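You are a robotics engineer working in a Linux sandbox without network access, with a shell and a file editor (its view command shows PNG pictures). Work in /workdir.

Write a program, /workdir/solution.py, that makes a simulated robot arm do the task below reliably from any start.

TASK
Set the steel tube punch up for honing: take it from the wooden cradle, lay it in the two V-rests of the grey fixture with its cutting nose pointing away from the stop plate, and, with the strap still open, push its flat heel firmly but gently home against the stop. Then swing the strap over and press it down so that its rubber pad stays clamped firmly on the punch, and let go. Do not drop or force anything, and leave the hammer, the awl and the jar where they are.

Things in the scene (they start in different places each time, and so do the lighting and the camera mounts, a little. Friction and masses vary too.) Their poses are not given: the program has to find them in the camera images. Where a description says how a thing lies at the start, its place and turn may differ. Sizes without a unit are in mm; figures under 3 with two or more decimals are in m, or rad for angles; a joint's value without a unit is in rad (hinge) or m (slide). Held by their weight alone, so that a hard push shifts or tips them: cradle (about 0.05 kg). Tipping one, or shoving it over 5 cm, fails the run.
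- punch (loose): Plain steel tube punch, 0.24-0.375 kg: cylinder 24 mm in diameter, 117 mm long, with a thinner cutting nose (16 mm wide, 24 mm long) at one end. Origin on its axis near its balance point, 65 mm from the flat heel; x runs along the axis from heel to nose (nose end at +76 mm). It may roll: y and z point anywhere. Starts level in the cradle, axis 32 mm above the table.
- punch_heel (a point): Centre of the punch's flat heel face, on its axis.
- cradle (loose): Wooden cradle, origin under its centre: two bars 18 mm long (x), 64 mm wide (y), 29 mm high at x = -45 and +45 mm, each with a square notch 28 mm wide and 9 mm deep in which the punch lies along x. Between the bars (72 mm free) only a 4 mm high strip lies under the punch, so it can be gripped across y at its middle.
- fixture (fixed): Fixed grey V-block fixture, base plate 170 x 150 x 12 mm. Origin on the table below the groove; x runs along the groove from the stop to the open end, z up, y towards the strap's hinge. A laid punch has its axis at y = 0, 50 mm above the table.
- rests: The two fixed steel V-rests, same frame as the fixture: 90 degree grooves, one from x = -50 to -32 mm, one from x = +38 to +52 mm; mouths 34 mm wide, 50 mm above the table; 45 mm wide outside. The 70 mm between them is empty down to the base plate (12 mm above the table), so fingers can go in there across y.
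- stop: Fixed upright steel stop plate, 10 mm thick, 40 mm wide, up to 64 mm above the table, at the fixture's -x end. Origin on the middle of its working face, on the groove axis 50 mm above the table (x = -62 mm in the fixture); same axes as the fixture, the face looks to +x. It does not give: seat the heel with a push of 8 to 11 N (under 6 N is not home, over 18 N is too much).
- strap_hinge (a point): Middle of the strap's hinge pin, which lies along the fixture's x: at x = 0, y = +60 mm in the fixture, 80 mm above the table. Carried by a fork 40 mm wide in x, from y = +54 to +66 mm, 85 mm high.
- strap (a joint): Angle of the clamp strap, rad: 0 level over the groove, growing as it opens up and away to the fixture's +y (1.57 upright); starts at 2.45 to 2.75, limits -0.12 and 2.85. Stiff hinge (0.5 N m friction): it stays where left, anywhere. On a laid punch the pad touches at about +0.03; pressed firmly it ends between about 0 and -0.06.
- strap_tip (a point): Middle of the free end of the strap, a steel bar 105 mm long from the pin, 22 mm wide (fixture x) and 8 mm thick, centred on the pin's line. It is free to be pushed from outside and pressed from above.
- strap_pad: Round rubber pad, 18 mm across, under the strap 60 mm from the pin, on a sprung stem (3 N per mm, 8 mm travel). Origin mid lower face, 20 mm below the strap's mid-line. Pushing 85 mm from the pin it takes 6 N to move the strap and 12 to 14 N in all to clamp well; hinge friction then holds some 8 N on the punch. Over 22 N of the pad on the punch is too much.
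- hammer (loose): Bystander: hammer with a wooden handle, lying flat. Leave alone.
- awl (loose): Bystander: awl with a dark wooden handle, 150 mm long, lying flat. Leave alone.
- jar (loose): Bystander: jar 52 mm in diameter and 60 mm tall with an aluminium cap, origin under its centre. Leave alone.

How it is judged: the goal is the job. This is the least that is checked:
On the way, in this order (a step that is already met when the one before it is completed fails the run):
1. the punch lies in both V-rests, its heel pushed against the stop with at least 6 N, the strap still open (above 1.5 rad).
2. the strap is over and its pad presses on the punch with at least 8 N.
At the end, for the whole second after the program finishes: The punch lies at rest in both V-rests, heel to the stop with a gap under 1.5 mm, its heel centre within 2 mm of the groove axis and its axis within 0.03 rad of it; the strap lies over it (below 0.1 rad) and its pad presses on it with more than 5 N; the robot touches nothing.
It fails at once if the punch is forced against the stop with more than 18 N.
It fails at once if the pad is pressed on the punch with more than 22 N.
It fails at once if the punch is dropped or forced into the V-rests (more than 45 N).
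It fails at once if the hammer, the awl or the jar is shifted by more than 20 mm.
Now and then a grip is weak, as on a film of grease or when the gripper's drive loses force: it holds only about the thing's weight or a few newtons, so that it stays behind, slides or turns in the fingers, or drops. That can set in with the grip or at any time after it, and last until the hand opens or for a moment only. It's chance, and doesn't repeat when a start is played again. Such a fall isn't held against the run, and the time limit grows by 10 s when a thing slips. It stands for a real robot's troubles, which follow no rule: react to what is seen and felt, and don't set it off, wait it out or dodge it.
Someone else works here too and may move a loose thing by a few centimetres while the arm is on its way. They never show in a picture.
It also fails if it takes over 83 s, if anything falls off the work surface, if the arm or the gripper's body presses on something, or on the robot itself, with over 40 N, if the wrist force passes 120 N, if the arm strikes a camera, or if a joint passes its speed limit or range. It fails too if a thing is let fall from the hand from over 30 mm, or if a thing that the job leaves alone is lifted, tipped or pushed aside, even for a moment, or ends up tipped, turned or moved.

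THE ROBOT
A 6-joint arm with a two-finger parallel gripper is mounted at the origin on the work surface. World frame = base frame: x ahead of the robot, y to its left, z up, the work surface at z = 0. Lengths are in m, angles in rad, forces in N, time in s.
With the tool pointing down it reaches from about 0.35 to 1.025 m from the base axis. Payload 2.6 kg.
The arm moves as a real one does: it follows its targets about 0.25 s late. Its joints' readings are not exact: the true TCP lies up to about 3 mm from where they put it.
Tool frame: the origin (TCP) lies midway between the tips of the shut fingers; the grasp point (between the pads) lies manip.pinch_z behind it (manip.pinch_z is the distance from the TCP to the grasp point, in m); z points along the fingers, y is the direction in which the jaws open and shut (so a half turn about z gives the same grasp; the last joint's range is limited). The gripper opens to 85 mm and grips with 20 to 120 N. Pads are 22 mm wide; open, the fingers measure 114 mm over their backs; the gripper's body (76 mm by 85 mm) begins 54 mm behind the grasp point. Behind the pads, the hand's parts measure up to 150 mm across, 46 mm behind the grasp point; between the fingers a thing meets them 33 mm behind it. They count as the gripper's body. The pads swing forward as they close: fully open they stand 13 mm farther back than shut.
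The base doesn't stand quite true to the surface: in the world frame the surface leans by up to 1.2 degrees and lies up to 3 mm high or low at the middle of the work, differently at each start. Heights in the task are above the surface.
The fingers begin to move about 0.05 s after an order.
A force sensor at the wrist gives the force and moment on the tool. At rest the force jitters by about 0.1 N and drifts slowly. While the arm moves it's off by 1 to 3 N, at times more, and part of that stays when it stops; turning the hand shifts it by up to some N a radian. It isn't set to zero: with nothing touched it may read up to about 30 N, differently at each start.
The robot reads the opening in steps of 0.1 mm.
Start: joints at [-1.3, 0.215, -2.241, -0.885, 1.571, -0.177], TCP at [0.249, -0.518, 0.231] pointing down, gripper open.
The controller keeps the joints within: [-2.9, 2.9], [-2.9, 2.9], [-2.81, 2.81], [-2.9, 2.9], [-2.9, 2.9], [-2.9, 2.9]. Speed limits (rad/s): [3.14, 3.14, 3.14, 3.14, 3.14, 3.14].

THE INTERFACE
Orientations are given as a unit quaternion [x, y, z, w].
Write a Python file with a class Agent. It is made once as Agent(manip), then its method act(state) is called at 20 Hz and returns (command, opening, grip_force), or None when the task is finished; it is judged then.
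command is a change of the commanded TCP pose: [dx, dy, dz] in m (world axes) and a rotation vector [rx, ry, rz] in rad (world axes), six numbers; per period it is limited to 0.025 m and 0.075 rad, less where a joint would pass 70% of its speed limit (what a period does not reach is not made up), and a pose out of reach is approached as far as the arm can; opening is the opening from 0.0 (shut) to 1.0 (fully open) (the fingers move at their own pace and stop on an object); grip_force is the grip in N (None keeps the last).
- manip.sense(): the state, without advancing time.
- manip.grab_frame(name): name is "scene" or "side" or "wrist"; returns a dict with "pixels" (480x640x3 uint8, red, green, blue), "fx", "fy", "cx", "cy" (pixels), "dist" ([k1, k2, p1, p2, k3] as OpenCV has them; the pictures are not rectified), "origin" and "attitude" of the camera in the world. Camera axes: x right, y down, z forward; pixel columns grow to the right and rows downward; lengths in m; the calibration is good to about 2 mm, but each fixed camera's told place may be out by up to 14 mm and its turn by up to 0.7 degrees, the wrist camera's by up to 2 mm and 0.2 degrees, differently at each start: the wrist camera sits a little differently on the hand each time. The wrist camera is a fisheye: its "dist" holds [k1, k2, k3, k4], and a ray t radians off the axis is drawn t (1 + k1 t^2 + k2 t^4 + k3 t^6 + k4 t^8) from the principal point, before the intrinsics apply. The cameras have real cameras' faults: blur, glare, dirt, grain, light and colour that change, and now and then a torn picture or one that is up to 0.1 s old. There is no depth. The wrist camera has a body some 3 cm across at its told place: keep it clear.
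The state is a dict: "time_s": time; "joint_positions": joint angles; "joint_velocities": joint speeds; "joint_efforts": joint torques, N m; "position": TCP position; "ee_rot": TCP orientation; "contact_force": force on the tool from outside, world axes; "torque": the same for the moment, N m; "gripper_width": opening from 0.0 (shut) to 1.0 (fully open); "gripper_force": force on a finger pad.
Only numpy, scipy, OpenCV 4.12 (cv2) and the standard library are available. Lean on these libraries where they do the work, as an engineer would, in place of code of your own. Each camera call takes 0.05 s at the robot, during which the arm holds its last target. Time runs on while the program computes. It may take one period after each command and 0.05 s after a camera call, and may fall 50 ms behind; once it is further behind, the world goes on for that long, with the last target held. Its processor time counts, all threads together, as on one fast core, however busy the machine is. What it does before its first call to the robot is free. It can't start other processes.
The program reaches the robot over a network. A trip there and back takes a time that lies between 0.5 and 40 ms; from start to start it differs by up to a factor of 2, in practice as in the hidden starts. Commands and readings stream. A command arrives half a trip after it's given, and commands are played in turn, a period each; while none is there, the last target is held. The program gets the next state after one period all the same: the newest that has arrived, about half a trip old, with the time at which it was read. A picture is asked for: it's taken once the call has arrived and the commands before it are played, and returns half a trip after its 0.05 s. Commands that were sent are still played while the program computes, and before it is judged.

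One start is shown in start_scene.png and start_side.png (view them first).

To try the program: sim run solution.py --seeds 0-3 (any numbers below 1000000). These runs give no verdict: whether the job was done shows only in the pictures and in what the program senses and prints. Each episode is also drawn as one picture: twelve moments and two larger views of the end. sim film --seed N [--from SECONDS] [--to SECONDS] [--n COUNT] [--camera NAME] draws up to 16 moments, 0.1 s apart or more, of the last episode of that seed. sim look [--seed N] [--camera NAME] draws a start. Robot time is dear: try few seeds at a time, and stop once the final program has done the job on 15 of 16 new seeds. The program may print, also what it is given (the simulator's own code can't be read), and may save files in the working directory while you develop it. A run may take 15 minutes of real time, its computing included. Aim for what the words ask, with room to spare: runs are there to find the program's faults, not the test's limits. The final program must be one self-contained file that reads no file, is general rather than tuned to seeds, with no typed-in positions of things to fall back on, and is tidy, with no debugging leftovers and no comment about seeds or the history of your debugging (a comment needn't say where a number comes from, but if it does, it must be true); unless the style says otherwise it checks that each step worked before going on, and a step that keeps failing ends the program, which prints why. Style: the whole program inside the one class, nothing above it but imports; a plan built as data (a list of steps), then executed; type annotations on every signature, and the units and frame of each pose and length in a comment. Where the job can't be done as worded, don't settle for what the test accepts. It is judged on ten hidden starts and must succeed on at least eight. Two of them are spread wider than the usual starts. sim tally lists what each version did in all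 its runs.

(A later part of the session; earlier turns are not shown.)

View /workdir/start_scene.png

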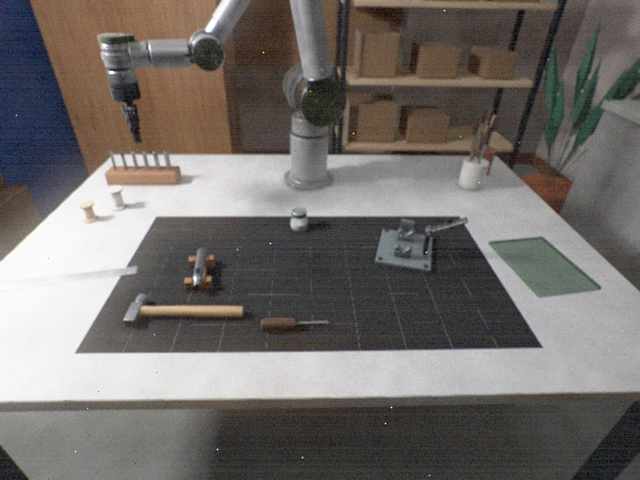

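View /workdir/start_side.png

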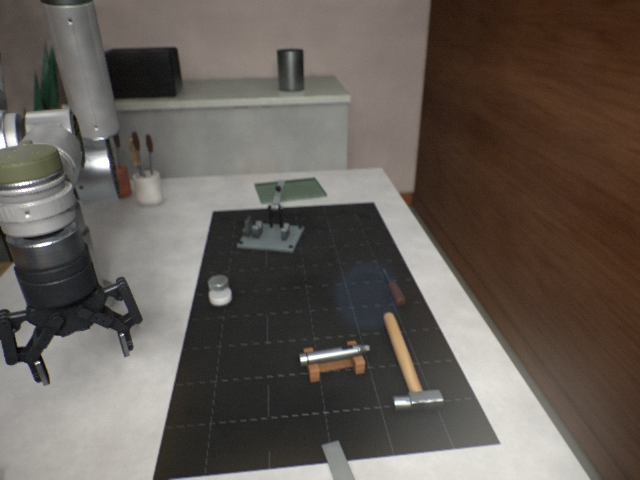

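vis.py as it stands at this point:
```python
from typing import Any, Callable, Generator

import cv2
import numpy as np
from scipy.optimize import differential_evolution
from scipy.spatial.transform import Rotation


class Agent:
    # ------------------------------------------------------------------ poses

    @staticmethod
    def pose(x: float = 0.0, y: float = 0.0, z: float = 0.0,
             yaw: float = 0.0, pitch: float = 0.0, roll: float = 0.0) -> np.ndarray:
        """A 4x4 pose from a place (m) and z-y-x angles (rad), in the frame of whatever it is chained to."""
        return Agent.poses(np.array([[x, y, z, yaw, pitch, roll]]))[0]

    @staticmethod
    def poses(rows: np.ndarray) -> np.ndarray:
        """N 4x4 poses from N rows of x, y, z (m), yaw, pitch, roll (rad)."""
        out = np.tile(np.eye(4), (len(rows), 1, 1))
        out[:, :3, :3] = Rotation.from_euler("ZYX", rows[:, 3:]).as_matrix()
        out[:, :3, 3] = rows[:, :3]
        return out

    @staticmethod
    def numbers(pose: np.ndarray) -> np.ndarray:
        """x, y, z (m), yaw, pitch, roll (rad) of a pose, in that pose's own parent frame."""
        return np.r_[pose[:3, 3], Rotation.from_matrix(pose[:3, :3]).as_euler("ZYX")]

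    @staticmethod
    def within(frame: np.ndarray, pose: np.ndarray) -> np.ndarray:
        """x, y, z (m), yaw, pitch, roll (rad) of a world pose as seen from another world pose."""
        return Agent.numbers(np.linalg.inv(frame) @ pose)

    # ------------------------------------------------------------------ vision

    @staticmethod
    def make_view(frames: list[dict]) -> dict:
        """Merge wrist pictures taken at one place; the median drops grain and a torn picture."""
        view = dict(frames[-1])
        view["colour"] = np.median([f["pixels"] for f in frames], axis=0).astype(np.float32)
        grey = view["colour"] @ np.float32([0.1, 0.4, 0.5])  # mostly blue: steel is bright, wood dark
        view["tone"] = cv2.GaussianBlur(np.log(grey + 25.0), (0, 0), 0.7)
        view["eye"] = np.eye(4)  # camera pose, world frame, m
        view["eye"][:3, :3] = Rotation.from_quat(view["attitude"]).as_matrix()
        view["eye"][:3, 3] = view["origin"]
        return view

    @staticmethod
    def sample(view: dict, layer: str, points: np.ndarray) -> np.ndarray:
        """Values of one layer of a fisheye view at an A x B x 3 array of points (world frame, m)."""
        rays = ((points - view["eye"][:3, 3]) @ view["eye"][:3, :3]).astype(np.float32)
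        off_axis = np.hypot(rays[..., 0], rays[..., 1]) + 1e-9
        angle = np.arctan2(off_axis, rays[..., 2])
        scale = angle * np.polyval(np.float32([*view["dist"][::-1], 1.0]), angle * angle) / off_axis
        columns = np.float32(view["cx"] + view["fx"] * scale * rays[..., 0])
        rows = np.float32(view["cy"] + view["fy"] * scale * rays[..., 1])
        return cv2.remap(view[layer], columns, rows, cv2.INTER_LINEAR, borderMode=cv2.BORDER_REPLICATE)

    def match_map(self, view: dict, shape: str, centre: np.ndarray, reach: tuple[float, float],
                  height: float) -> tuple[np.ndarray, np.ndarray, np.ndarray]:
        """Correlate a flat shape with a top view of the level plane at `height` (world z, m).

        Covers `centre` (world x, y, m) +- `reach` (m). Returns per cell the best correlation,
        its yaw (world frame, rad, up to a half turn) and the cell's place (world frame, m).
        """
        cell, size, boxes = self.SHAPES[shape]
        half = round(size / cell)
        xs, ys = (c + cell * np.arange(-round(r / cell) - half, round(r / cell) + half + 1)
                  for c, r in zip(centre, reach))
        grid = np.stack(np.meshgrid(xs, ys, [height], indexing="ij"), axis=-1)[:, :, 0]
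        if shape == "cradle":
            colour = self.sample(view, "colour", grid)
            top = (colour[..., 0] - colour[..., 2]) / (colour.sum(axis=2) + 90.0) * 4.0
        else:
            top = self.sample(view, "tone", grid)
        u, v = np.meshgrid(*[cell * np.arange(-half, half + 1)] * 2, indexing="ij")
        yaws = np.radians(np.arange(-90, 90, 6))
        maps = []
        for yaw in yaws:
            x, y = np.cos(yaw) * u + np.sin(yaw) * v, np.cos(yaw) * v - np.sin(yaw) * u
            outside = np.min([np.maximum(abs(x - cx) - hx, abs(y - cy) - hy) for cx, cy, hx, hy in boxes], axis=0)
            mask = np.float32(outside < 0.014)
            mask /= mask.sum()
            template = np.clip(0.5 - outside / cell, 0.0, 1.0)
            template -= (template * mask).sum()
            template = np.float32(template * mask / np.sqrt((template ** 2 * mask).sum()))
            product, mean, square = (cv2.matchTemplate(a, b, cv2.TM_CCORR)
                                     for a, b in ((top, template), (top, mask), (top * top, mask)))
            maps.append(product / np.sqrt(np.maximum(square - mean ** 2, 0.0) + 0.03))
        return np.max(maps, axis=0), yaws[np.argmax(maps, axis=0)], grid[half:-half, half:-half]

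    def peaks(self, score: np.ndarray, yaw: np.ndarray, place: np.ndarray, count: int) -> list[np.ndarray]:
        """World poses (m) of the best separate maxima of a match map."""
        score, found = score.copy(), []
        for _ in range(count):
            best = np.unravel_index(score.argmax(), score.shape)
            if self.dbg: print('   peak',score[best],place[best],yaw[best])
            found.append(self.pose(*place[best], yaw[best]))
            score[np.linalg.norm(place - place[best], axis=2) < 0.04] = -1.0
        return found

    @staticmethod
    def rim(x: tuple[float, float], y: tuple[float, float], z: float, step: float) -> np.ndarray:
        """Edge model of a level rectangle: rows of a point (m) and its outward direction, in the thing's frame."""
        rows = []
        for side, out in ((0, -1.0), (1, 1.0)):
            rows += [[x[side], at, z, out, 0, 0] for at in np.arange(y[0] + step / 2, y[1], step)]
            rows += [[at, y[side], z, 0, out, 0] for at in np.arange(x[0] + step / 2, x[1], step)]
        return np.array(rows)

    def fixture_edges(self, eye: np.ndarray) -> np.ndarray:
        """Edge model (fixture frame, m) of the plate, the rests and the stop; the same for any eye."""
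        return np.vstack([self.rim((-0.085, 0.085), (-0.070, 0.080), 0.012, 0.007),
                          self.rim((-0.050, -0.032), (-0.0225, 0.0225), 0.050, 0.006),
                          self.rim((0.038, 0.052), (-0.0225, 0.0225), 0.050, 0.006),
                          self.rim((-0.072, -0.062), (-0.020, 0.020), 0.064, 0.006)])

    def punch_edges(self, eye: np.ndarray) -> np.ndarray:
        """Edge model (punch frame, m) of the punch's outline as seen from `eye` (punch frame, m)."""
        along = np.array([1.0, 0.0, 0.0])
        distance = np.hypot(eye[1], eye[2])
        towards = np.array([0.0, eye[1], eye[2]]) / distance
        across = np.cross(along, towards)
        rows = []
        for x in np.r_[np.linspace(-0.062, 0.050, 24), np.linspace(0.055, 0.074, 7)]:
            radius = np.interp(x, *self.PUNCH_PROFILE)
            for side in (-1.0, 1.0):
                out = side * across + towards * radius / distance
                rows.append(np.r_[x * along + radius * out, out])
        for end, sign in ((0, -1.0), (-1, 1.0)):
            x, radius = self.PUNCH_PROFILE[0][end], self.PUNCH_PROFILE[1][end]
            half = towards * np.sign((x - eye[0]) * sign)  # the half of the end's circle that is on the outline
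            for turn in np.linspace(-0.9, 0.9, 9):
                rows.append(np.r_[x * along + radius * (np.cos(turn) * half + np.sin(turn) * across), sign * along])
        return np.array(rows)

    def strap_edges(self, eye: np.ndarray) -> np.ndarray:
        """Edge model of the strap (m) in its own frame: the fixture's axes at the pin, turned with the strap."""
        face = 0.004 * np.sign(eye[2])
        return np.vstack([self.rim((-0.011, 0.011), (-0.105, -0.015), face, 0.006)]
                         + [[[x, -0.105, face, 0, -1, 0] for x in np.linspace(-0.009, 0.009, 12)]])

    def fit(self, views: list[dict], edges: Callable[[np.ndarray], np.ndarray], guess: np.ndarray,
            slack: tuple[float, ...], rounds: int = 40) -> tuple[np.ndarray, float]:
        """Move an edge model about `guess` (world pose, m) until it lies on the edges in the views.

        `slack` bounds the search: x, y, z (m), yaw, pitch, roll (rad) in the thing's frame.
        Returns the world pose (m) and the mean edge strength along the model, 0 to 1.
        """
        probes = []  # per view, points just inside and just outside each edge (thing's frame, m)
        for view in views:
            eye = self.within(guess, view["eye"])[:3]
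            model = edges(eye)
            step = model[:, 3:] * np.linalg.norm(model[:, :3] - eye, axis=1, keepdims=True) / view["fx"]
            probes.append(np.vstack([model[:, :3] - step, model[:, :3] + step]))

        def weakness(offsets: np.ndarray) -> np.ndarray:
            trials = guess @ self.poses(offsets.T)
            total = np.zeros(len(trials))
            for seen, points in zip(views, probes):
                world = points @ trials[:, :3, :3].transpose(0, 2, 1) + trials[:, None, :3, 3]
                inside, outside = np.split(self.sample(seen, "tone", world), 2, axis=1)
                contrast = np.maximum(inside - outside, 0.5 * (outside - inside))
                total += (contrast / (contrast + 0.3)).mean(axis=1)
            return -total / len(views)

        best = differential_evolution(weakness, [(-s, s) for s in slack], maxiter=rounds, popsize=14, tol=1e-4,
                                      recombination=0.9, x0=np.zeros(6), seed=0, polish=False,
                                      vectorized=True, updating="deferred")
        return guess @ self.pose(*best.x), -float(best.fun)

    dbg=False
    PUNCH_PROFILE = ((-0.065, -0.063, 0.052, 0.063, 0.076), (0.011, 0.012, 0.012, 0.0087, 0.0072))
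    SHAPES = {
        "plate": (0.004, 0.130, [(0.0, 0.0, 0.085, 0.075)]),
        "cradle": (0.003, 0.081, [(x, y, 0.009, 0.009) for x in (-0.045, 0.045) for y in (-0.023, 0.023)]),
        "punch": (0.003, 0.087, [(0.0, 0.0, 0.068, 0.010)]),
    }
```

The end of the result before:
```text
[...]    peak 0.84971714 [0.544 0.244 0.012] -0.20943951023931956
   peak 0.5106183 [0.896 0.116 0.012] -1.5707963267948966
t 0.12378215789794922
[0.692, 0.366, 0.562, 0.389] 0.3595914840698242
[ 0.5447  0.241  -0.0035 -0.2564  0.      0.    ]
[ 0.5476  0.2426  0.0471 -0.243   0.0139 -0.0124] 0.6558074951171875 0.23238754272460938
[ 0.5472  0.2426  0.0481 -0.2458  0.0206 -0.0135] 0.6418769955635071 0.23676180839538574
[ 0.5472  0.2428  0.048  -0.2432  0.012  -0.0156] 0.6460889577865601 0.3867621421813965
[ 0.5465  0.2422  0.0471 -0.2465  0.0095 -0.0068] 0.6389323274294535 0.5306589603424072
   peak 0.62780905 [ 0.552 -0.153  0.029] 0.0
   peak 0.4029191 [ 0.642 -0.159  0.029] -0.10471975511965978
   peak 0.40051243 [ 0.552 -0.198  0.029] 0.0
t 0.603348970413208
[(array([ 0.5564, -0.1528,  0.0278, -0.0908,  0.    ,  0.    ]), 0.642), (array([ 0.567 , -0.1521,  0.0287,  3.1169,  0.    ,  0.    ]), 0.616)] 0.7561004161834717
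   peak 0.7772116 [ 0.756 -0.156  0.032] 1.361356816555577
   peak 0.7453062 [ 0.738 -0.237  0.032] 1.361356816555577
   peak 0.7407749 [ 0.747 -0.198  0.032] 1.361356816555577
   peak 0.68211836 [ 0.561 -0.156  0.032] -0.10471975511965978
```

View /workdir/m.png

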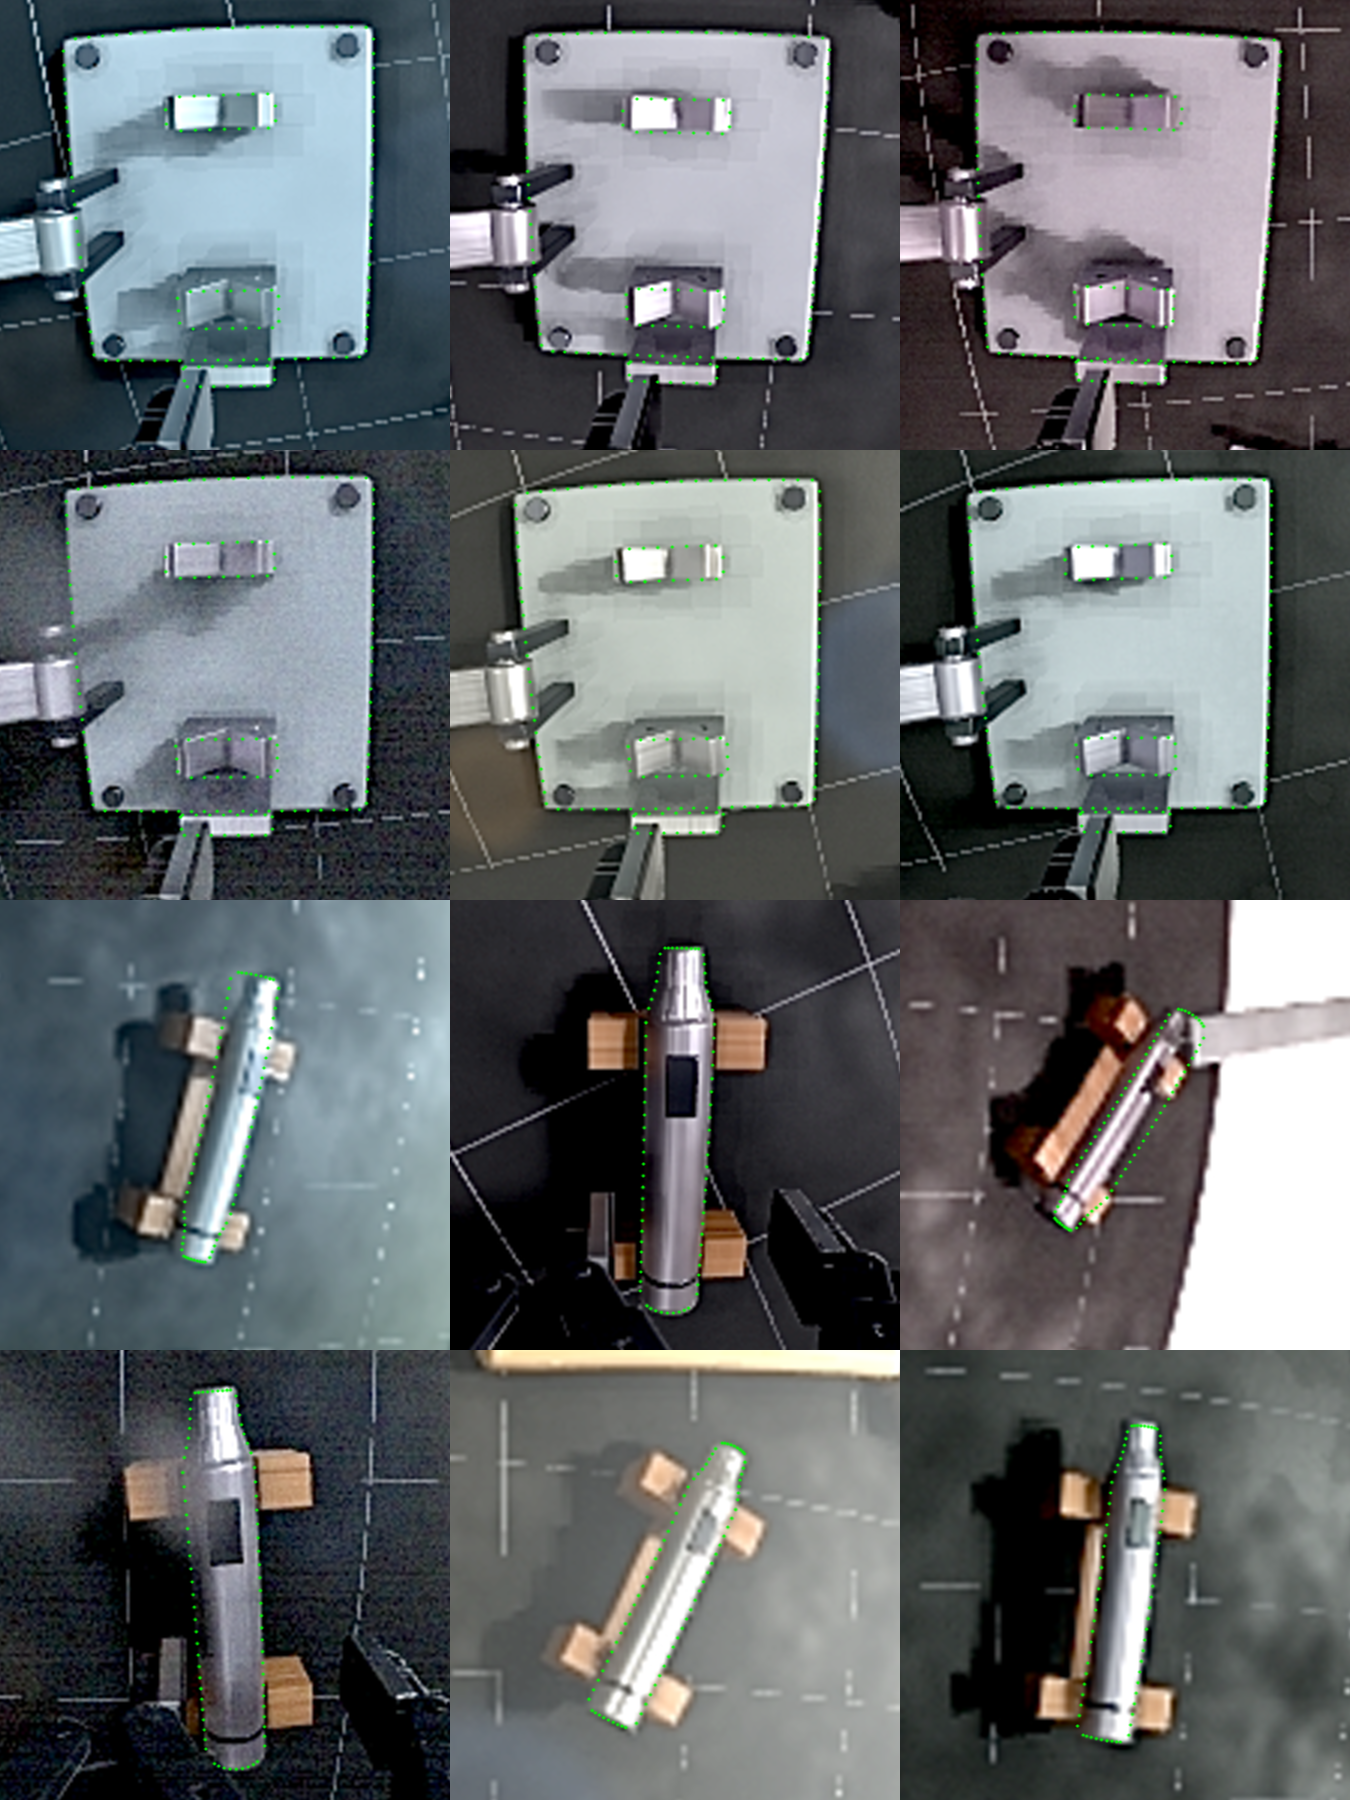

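```bash
cd /workdir; cat > build.py <<'E'
import sys
s=open('solution.py').read()
s+='''

import pickle,sys,time
np.set_printoptions(precision=4,suppress=True,linewidth=200)
_A=Agent
class Agent(_A):
    def __init__(s,m):
        s.L=[];s.V=[];s.FITS=[];s.fault=None
        super().__init__(m)
        def wrap(fn):
            def g(*a,**k):
                print(f"[{s.state['time_s']:.1f}] >",fn.__name__); s.cur=fn.__name__
                return (yield from fn(*a,**k))
            return g
        for st in s.plan: st['do']=wrap(st['do'])
        s.cur=''
    def make_view(s,frames):
        v=_A.make_view(frames); v['id']=len(s.V); s.V.append(dict({k:x for k,x in v.items() if k not in('colour','tone')},pixels=v['colour'].astype(np.uint8),t=s.state['time_s'],hand=s.hand,cur=s.cur)); return v
    def fit(s,views,edges,guess,slack,*a,**k):
        T,q=super().fit(views,edges,guess,slack,*a,**k)
        s.FITS.append(([v['id'] for v in views],edges.__name__,T,q,guess,slack))
        if VERB: print('    fit',edges.__name__,[v['id'] for v in views],s.numbers(T),round(q,3))
        return T,q
    def act(s,st):
        c=super().act(st)
        s.L.append(dict(st,target=s.target.copy(),hand=s.hand,cur=s.cur,F=s.force.copy(),op=s.opening))
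        if c is not None: c=FAULT(s,c)
        if c is None or (st['time_s']>82 and not hasattr(s,'saved')):
            s.saved=1
            name=f'/workdir/data/r_{s.L[0]["contact_force"][0]:.2f}_{s.L[0]["contact_force"][1]:.2f}.pk'; print('LOG',name)
            pickle.dump((s.L,s.V,s.FITS,s.fixture),open(name,'wb'))
        return c
VERB=1
def FAULT(s,c): return c
'''
if len(sys.argv)>1: s+=open(sys.argv[1]).read()
open('dev.py','w').write(s)
E
python3 - <<'E'
v=open('/workdir/vis.py').read()
poses=v[v.index('    # ------------------------------------------------------------------ poses'):v.index('    # ------------------------------------------------------------------ vision')]
vis=v[v.index('    # ------------------------------------------------------------------ vision'):v.index('    dbg=False')]
vis=vis.replace('''        return np.max(maps, axis=0), yaws[np.argmax(maps, axis=0)], grid[half:-half, half:-half]''','''        return np.array(maps), grid[half:-half, half:-half]''')
vis=vis.replace('''        yaws = np.radians(np.arange(-90, 90, 6))
''','').replace('for yaw in yaws:','for yaw in self.YAWS:')
vis=vis.replace('tuple[np.ndarray, np.ndarray, np.ndarray]','tuple[np.ndarray, np.ndarray]').replace('''Returns per cell the best correlation,
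        its yaw (world frame, rad, up to a half turn) and the cell's place (world frame, m).''','''Returns the correlation for each of
        YAWS and each cell, and the cells' places (world frame, m).''')
a=vis.index('    def peaks'); b=vis.index('    @staticmethod\n    def rim')
vis=vis[:a]+'''    def peaks(self, match: np.ndarray, place: np.ndarray, count: int) -> list[np.ndarray]:
        """World poses (m), up to a half turn, of the best separate maxima of a match map."""
        score, yaw, found = match.max(axis=0), self.YAWS[match.argmax(axis=0)], []
        for _ in range(count):
            best = np.unravel_index(score.argmax(), score.shape)
            found.append(self.pose(*place[best], yaw[best]))
            score[np.linalg.norm(place - place[best], axis=2) < 0.04] = -np.inf
        return found

'''+vis[b:]
a=vis.index('        return np.vstack([self.rim((-0.085'); b=vis.index('    def punch_edges')
vis=vis[:a]+'''        rests = np.vstack([self.rim(x, (-0.0225, 0.0225), 0.050, 0.006) for x in ((-0.050, -0.032), (0.038, 0.052))])
        rests[:, 2] -= np.maximum(0.017 - abs(rests[:, 1]), 0.0)  # the grooves
        return np.vstack([self.rim((-0.085, 0.085), (-0.070, 0.080), 0.012, 0.007), rests,
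                          self.rim((-0.072, -0.062), (-0.020, 0.020), 0.064, 0.006)])

'''+vis[b:]
open('/workdir/part_poses.txt','w').write(poses); open('/workdir/part_vis.txt','w').write(vis)
E
cat > head.txt <<'E'
from typing import Any, Callable, Generator

import cv2
import numpy as np
from scipy.optimize import differential_evolution
from scipy.spatial.transform import Rotation


class Agent:
    """Lays the tube punch in the V-rests, seats its heel on the stop and clamps it with the strap.

    Lengths are in m, angles in rad, forces in N, times in s. A pose is a 4x4 matrix.
    The hand frame is the tool frame turned half a turn about x: origin at the TCP, z up the
    fingers, y along the jaws' travel, the wrist camera on its +x side.
    """

    PERIOD = 0.05  # s
    FLIP = np.diag([1.0, -1.0, -1.0])  # tool frame to hand frame
    STROKE = 0.085  # m between the open pads
    GRIP = 60.0  # N

    # Punch frame, m: stations along x from heel to nose, and the radius at each.
    PUNCH_PROFILE = ((-0.065, -0.063, 0.052, 0.063, 0.076), (0.011, 0.012, 0.012, 0.0087, 0.0072))
    HEEL, NOSE = -0.065, 0.076  # x in the punch frame, m
    STOP_X, AXIS_Z = -0.062, 0.050  # stop face and laid punch's axis, fixture frame, m
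    PIN = (0.0, 0.060, 0.080)  # strap's hinge, fixture frame, m
    PAD_HALF = 0.011  # half a finger pad's width along the hand's x, m
    BITE = 0.015  # how far the TCP reaches below the gripped punch's axis, m
    LAY_GAP = 0.007  # heel to stop as the punch is laid down, m
    TRAVEL_Z = 0.11  # world z of the TCP that clears everything but the strap, m
    SEAT_FORCE, CLAMP_FORCE = 9.5, 13.2  # N: heel on stop; finger on strap at PRESS_RADIUS
    PRESS_RADIUS = 0.085  # from the pin along the strap, m

    # Hand positions (world frame, m) from which the camera covers the right and left of the work area.
    VANTAGES = ((0.49, -0.22, 0.26), (0.49, 0.10, 0.26))
    AREA = ((0.60, 0.0), (0.30, 0.51))  # searched part of the surface: centre and half size, world x, y, m

    # Top views to search for: cell, template half size, boxes (centre x, y, half size x, y), thing's frame, m.
    SHAPES = {
        "plate": (0.004, 0.130, [(0.0, 0.0, 0.085, 0.075)]),
        "cradle": (0.003, 0.081, [(x, y, 0.009, 0.009) for x in (-0.045, 0.045) for y in (-0.023, 0.023)]),
        "punch": (0.003, 0.087, [(0.0, 0.0, 0.068, 0.010)]),
    }
    YAWS = np.radians(np.arange(-90, 90, 6))  # world frame, rad

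    def __init__(self, manip: Any) -> None:
        cv2.setNumThreads(1)
        self.manip = manip
        self.state: dict = {}
        self.hand = np.eye(4)  # measured hand pose, world frame, m
        self.target = np.eye(4)  # commanded hand pose, world frame, m
        self.opening = self.STROKE  # commanded gap between the pads, m
        self.bias = np.zeros(3)  # force reading with nothing touched, world axes, N
        self.force = np.zeros(3)  # force on the hand less the bias, world axes, N
        self.overviews: list[dict] = []
        self.fixture = np.eye(4)  # world frame, m
        self.punch = np.eye(4)  # world frame, m
        self.held = np.eye(4)  # gripped punch, hand frame, m
        self.weight = 0.0  # N
        # Each step returns None if it worked, else the reason; the plan then resumes at "retry".
        self.plan: list[dict] = [
            {"name": "survey", "do": self.survey, "retry": "survey", "tries": 2},
            {"name": "measure fixture", "do": self.measure_fixture, "retry": "survey", "tries": 2},
            {"name": "find punch", "do": self.find_punch, "retry": "find punch", "tries": 3},
            {"name": "grip punch", "do": self.grip_punch, "retry": "find punch", "tries": 4},
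            {"name": "lift punch", "do": self.lift_punch, "retry": "find punch", "tries": 4},
            {"name": "carry punch", "do": self.carry_punch, "retry": "find punch", "tries": 3},
            {"name": "lay punch", "do": self.lay_punch, "retry": "find punch", "tries": 3},
            {"name": "seat heel", "do": self.seat_heel, "retry": "seat heel", "tries": 3},
            {"name": "swing strap", "do": self.swing_strap, "retry": "swing strap", "tries": 2},
            {"name": "press strap", "do": self.press_strap, "retry": "press strap", "tries": 2},
            {"name": "inspect", "do": self.inspect, "retry": "press strap", "tries": 2},
        ]
        self.commands = self.execute()

    def act(self, state: dict) -> tuple[np.ndarray, float, float] | None:
        self.state = state
        self.hand = np.eye(4)
        self.hand[:3, :3] = Rotation.from_quat(state["ee_rot"]).as_matrix() @ self.FLIP
        self.hand[:3, 3] = state["position"]
        self.force = np.asarray(state["contact_force"]) - self.bias
        return next(self.commands, None)

    def execute(self) -> Generator:
        """Run the plan; a step that has used up its tries ends the program."""
        self.target = self.hand
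        names = [step["name"] for step in self.plan]
        failures = dict.fromkeys(names, 0)
        index = 0
        while index < len(self.plan):
            step = self.plan[index]
            reason = yield from step["do"]()
            if reason is None:
                index += 1
                continue
            failures[step["name"]] += 1
            print(f"{self.state['time_s']:.1f} s, {step['name']}: {reason}")
            if failures[step["name"]] >= step["tries"]:
                print(f"Giving up: '{step['name']}' failed {step['tries']} times.")
                return
            index = names.index(step["retry"])
        print(f"Done after {self.state['time_s']:.1f} s: the punch is seated and clamped.")

E
cat > steps.txt <<'E'
    # ------------------------------------------------------------------ steps

    def survey(self) -> Generator:
        """Find the fixture and the loaded cradle roughly, from two high views."""
        self.overviews = []
        for place in self.VANTAGES:
            yield from self.move(self.pose(*place))
            self.overviews.append((yield from self.look()))
        plates = [self.match_map(view, "plate", *self.AREA, 0.012) for view in self.overviews]
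        plate = self.peaks(plates[0][0] + plates[1][0], plates[0][1], 1)[0]
        turns = []
        for yaw in np.arange(4) * np.pi / 2:
            guess = plate @ self.pose(yaw=yaw) @ self.pose(0.0, -0.005, -0.012)
            fixture, strength = self.fit(self.overviews[1:], self.fixture_edges, guess,
                                         (0.008, 0.008, 0.008, 0.08, 0.0, 0.0), 20)
            turns.append((strength + 0.5 * self.strap_angle(self.overviews[1:], fixture, 2.3, 2.85)[1], fixture))
        self.fixture = turns[int(np.argmax([turn[0] for turn in turns]))][1]
        self.punch = self.spot_cradle(self.overviews, *self.AREA)
        return None

    def measure_fixture(self) -> Generator:
        """Measure the fixture from close by, with the hand turned as it will be for laying."""
        views = []
        for x, y, z in ((-0.10, -0.01, 0.16), (-0.04, -0.045, 0.13)):  # fixture frame, m
            yield from self.move(self.fixture @ self.pose(x, y, z))
            views.append((yield from self.look()))
        self.fixture, strength = self.fit(views, self.fixture_edges, self.fixture,
                                          (0.006, 0.006, 0.008, 0.04, 0.022, 0.022), 70)
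        if strength < 0.42:
            return f"the fixture does not match its model (edge strength {strength:.2f})"
        return None

    def find_punch(self) -> Generator:
        self.opening = 0.055
        yield from self.rise(self.TRAVEL_Z)
        for _ in range(3):
            before = self.punch
            x, y, _, yaw = self.numbers(before)[:4]
            yield from self.move(self.pose(x, y, self.TRAVEL_Z, yaw) @ self.pose(-0.04, -0.01))
            view = yield from self.look()
            cradle = self.spot_cradle([view], before[:2, 3], (0.08, 0.08))
            self.punch, strength = self.fit_either_way([view], cradle, (0.02, 0.007, 0.009, 0.1, 0.0, 0.0))
            shift = self.within(before, self.punch)
            if strength > 0.42 and np.linalg.norm(shift[:2]) < 0.02 and abs(shift[3]) < 0.3:
                return None
        return "no punch seen"

    def grip_punch(self) -> Generator:
        yield from self.move(self.punch @ self.pose(z=0.03))
        view = yield from self.look()
        self.punch, strength = self.fit([view], self.punch_edges, self.punch, (0.006, 0.005, 0.004, 0.05, 0.0, 0.0))
        if strength < 0.4:
            return "the punch is no longer where it was"
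        yield from self.tare()
        yield from self.move(self.punch @ self.pose(z=-self.BITE), 0.08)
        yield from self.settle()
        yield from self.tare()
        yield from self.set_fingers(0.0)
        if not self.holding():
            return "the fingers did not close on the punch"
        return None

    def lift_punch(self) -> Generator:
        yield from self.move(self.pose(z=0.015) @ self.target, 0.05)
        yield from self.settle()
        strength = yield from self.locate_in_hand()
        self.weight = -(yield from self.mean_force())[2]
        print("weight", self.weight, self.numbers(self.held), strength)
        return None

    def carry_punch(self) -> Generator:
        yield from self.rise(0.085)
        above = self.pose(z=0.04) @ self.laying_pose()
        yield from self.move(above, 0.25)
        strength = yield from self.locate_in_hand()
        print("weight", self.force, self.numbers(self.held), strength)
        return None

    def lay_punch(self) -> Generator:
        yield from self.move(self.pose(z=0.006) @ self.laying_pose(), 0.08)
        yield from self.settle()
        yield from self.tare()
        force = yield from self.push(-self.fixture[:3, 2], 5.0, 0.012, 0.004, 0.0008)
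        print("laid", force, self.force, self.within(self.fixture, self.hand @ self.held))
        yield from self.set_fingers(0.040)
        yield from self.move(self.fixture @ self.pose(0.0, 0.0, 0.095), 0.15)
        view = yield from self.look()
        laid = self.fixture @ self.pose(self.STOP_X + self.LAY_GAP - self.HEEL, 0.0, self.AXIS_Z)
        self.punch, strength = self.fit([view], self.punch_edges, laid, (0.008, 0.004, 0.003, 0.04, 0.0, 0.0))
        print("seen", self.within(self.fixture, self.punch), strength)
        return None

    def seat_heel(self) -> Generator:
        nose = self.within(self.fixture, self.punch)[0] + self.NOSE
        self.opening = 0.0
        start = self.fixture @ self.pose(nose + self.PAD_HALF + 0.005, 0.0, self.AXIS_Z - 0.010)
        yield from self.move(self.pose(z=0.05) @ start)
        yield from self.move(start, 0.1)
        yield from self.settle()
        yield from self.tare()
        force = yield from self.push(-self.fixture[:3, 0], self.SEAT_FORCE, 0.02, 0.002, 0.0004)
        print("seated", force, self.force, self.within(self.fixture, self.hand))
        yield from self.move(self.target @ self.pose(x=0.008), 0.05)
        yield from self.rise(self.TRAVEL_Z)
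        return None

    def swing_strap(self) -> Generator:
        start = self.strap_pose(2.95, 0.020)
        clear = start.copy()
        clear[2, 3] = 0.20
        yield from self.rise(0.19)
        yield from self.move(clear)
        yield from self.move(start, 0.15)
        yield from self.settle()
        yield from self.tare()
        for angle in np.linspace(2.95, 0.2, 80):
            yield from self.command(self.strap_pose(angle, 0.020))
        yield from self.settle()
        print("swung", self.force)
        return None

    def press_strap(self) -> Generator:
        yield from self.move(self.strap_pose(0.25, 0.020))
        yield from self.settle()
        yield from self.tare()
        yield from self.move(self.strap_pose(0.08, 0.020), 0.02)
        force = yield from self.push(-self.fixture[:3, 2], self.CLAMP_FORCE, 0.02, 0.005, 0.001)
        print("pressed", force, self.force, self.within(self.fixture, self.hand))
        return None

    def inspect(self) -> Generator:
        yield from self.move(self.pose(z=0.03) @ self.target, 0.05)
        yield from self.move(self.fixture @ self.pose(0.0, -0.12, 0.12, np.pi / 2))
        view = yield from self.look()
        print(self.strap_angle([view], self.fixture, -0.12, 0.6))
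        return None

    # ------------------------------------------------------------------ where things are

    def spot_cradle(self, views: list[dict], centre: np.ndarray, reach: tuple[float, float]) -> np.ndarray:
        """Rough world pose (m) of the punch: a bright bar between the cradle's four wooden cheeks."""
        maps = [self.match_map(view, shape, centre, reach, 0.030) for view in views for shape in ("cradle", "punch")]
        match = np.sum([np.maximum(wood[0], 0.0) * np.maximum(steel[0], 0.0)
                        for wood, steel in zip(maps[::2], maps[1::2])], axis=0)
        return self.peaks(match, maps[0][1], 1)[0]

    def fit_either_way(self, views: list[dict], guess: np.ndarray,
                       slack: tuple[float, ...]) -> tuple[np.ndarray, float]:
        """Fit the punch about `guess` (world pose, m) with its nose at either end, and keep the better."""
        fits = [self.fit(views, self.punch_edges, guess @ self.pose(yaw=yaw), slack) for yaw in (0.0, np.pi)]
        return fits[int(fits[1][1] > fits[0][1])]

    def strap_angle(self, views: list[dict], fixture: np.ndarray, low: float, high: float) -> tuple[float, float]:
        """The strap's angle between `low` and `high` (rad) on a fixture (world pose, m), and its edge strength."""
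        middle = fixture @ self.pose(*self.PIN, roll=-(low + high) / 2)
        strap, strength = self.fit(views, self.strap_edges, middle,
                                   (0.002, 0.0, 0.0, 0.0, 0.0, (high - low) / 2), 15)
        return (low + high) / 2 - self.within(middle, strap)[5], strength

    def locate_in_hand(self) -> Generator:
        view = yield from self.look()
        punch, strength = self.fit([view], self.punch_edges, self.hand @ self.pose(z=self.BITE),
                                   (0.015, 0.003, 0.012, 0.015, 0.1, 0.0), 60)
        self.held = np.linalg.inv(self.hand) @ punch
        return strength

    def laying_pose(self) -> np.ndarray:
        """World pose (m) of the hand that puts the held punch in the rests, LAY_GAP short of the stop."""
        laid = self.fixture @ self.pose(self.STOP_X + self.LAY_GAP - self.HEEL, 0.0, self.AXIS_Z)
        return laid @ np.linalg.inv(self.held)

    def strap_pose(self, angle: float, overlap: float) -> np.ndarray:
        """World pose (m) of the shut hand as it pushes the strap at `angle` (rad) from outside."""
        tilt = np.interp(angle, (0.0, 2.9), (-0.12, 0.52))
        strap = self.pose(*self.PIN, roll=-angle)
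        hand = self.pose(yaw=np.pi / 2, pitch=tilt)
        if angle - tilt > np.pi / 2:
            corner = (strap @ [0.0, -0.105, 0.004, 1.0])[:3] - overlap * hand[:3, 2]
        else:
            corner = (strap @ [0.0, overlap - 0.105, 0.004, 1.0])[:3]
        hand[:3, 3] = corner + self.PAD_HALF * hand[:3, 0]
        return self.fixture @ hand

    def holding(self) -> bool:
        """Whether the pads stand about a punch's diameter apart."""
        return 0.020 < self.state["gripper_width"] * self.STROKE < 0.028

    # ------------------------------------------------------------------ motion

    def command(self, pose: np.ndarray) -> Generator:
        """Spend one period sending the hand to `pose` (world frame, m)."""
        turn = Rotation.from_matrix(pose[:3, :3] @ self.target[:3, :3].T).as_rotvec()
        change = np.r_[pose[:3, 3] - self.target[:3, 3], turn]
        self.target = pose
        yield change, self.opening / self.STROKE, self.GRIP

    def move(self, goal: np.ndarray, speed: float = 0.42) -> Generator:
        """Ease the hand along a line to `goal` (world pose, m), at most at `speed` (m/s)."""
        start = self.numbers(self.target)
        span = self.numbers(goal) - start
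        length, turn = np.linalg.norm(span[:3]), np.linalg.norm(span[3:])
        duration = max(1.5 * length / speed, 1.5 * turn / 1.3, np.sqrt(6.0 * length / 1.5), 0.1)
        for part in np.linspace(0.0, 1.0, int(np.ceil(duration / self.PERIOD)) + 1)[1:]:
            yield from self.command(self.pose(*(start + span * part ** 2 * (3.0 - 2.0 * part))))

    def rise(self, height: float) -> Generator:
        """Go straight up until the TCP is at least at `height` (world z, m)."""
        if self.target[2, 3] < height:
            yield from self.move(self.pose(z=height - self.target[2, 3]) @ self.target)

    def settle(self) -> Generator:
        """Wait for the arm to stand still; where it could not follow, take its pose as the target."""
        for count in range(25):
            before = self.hand
            yield from self.command(self.target)
            change = self.within(before, self.hand)
            if count >= 6 and np.linalg.norm(change[:3]) < 0.0002 and np.linalg.norm(change[3:]) < 0.001:
                break
        error = self.within(self.target, self.hand)
        if np.linalg.norm(error[:3]) > 0.003 or np.linalg.norm(error[3:]) > 0.008:
            self.target = self.hand

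    def look(self) -> Generator:
        """Come to rest and return a wrist view."""
        yield from self.settle()
        view = self.make_view([self.manip.grab_frame("wrist") for _ in range(3)])
        yield from self.command(self.target)
        return view

    def set_fingers(self, opening: float) -> Generator:
        """Move the pads to `opening` (m apart), or onto what is between them, and wait until they stop."""
        self.opening = opening
        for count in range(30):
            before = self.state["gripper_width"]
            yield from self.command(self.target)
            if count >= 5 and abs(self.state["gripper_width"] - before) < 0.002:
                break

    def mean_force(self) -> Generator:
        """Hold still and return the mean force on the hand (world axes, N)."""
        readings = []
        for _ in range(5):
            yield from self.command(self.target)
            readings.append(self.force)
        return np.mean(readings, axis=0)

    def tare(self) -> Generator:
        """Take the present force reading as zero."""
        offset = yield from self.mean_force()
        self.bias, self.force = self.bias + offset, self.force - offset

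    def push(self, direction: np.ndarray, goal: float, travel: float, speed: float, gain: float) -> Generator:
        """Advance along `direction` (world unit vector) until it takes `goal` (N), at most by `travel` (m)."""
        gone, steady = 0.0, []
        for _ in range(300):
            resistance = -self.force @ direction
            steady = steady + [resistance] if abs(goal - resistance) < 0.6 else []
            if len(steady) >= 6:
                return float(np.mean(steady))
            if gone > travel:
                break
            step = np.clip(gain * (goal - resistance), -speed, speed) * self.PERIOD
            gone += step
            yield from self.command(self.pose(*(step * direction)) @ self.target)
        return float(resistance)

E
cat head.txt steps.txt part_poses.txt part_vis.txt > solution.py; python3 build.py; python3 -c "import dev" && sim run dev.py --seeds 3
```

```text
seed 3: ran (63.81 s, 1.95 s of it while the program computed)
  peaks (forces smoothed over 0.04 s; joint_speed as a share of its limit): {'wrist_N': 19.42, 'joint_speed': 0.26}
  printed:
    [0.0] > survey
        fit fixture_edges [1] [ 0.6115  0.155  -0.0025  0.0572  0.      0.    ] 0.672
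        fit strap_edges [1] [ 0.6076  0.2149  0.0775  0.0572  0.     -2.6674] 0.761
        fit fixture_edges [1] [ 0.6254  0.153  -0.0016  1.6368  0.      0.    ] 0.34
        fit strap_edges [1] [ 0.5656  0.1483  0.0784  1.6368 -0.     -2.6508] 0.094
        fit fixture_edges [1] [ 0.6124  0.1644 -0.0016 -3.088   0.      0.    ] 0.584
        fit strap_edges [1] [ 0.6136  0.1044  0.0784 -3.088   0.     -2.4932] 0.184
        fit fixture_edges [1] [ 0.6152  0.151   0.001  -1.5114  0.      0.    ] 0.359
        fit strap_edges [1] [ 0.675   0.1557  0.081  -1.5114  0.     -2.3675] 0.036
    [4.5] > measure_fixture
        fit fixture_edges [2, 3] [ 0.6121  0.1552 -0.0027  0.0531 -0.0079  0.0025] 0.673
    [8.7] > find_punch
        fit punch_edges [4] [ 0.5259 -0.1906  0.0263 -0.4388  0.      0.    ] 0.634
        fit punch_edges [4] [ 0.5362 -0.1937  0.0284  2.7414  0.      0.    ] 0.572
    [10.7] > grip_punch
        fit punch_edges [5] [ 0.5269 -0.1902  0.0276 -0.4356  0.      0.    ] 0.558
    [14.8] > lift_punch
        fit punch_edges [6] [ 0.5273 -0.1922  0.0331 -0.4196 -0.0723 -0.0001] 0.4
    weight 3.043684828318755 [ 0.001  -0.0021  0.0055  0.0148 -0.0723 -0.    ] 0.3995600938796997
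    [16.6] > carry_punch
        fit punch_edges [7] [0.6236 0.1564 0.0879 0.0337 0.1307 0.0014] 0.366
    weight [-0.4515 -0.1563 -2.7589] [ 0.0026 -0.0016  0.0062 -0.0056  0.0663  0.    ] 0.36631882190704346
    [20.0] > lay_punch
    laid 6.821097542333996 [ 1.132  -3.0159  7.0303] [ 0.0107  0.0002  0.0455  0.0006 -0.0012 -0.0001]
        fit punch_edges [8] [ 0.6185  0.1565  0.0491  0.055  -0.0079  0.0025] 0.569
    seen [0.0068 0.001  0.0517 0.0019 0.     0.    ] 0.5685815811157227
    [38.3] > seat_heel
    seated 9.084332618913834 [ 9.3333  0.7789 -2.097 ] [ 0.0917 -0.      0.0416  0.0009 -0.0047  0.0002]
    [46.7] > swing_strap
    swung [-1.0632 -4.2705  6.4142]
    [55.8] > press_strap
    pressed 12.97443830734269 [-7.7924 -2.185  13.1341] [-0.0014 -0.0109  0.0804  1.5721 -0.1076  0.0037]
    [60.1] > inspect
        fit strap_edges [9] [ 0.6067  0.2148  0.0774  0.0531 -0.0079 -0.5942] 0.323
    (np.float64(0.5966431388137214), 0.3232985734939575)
    Done after 62.5 s: the punch is seated and clamped.
    LOG /workdir/data/r_4.26_0.02.pk
seed 3 drawn, picture: /workdir/pics/film_8_3.png
1 run
```

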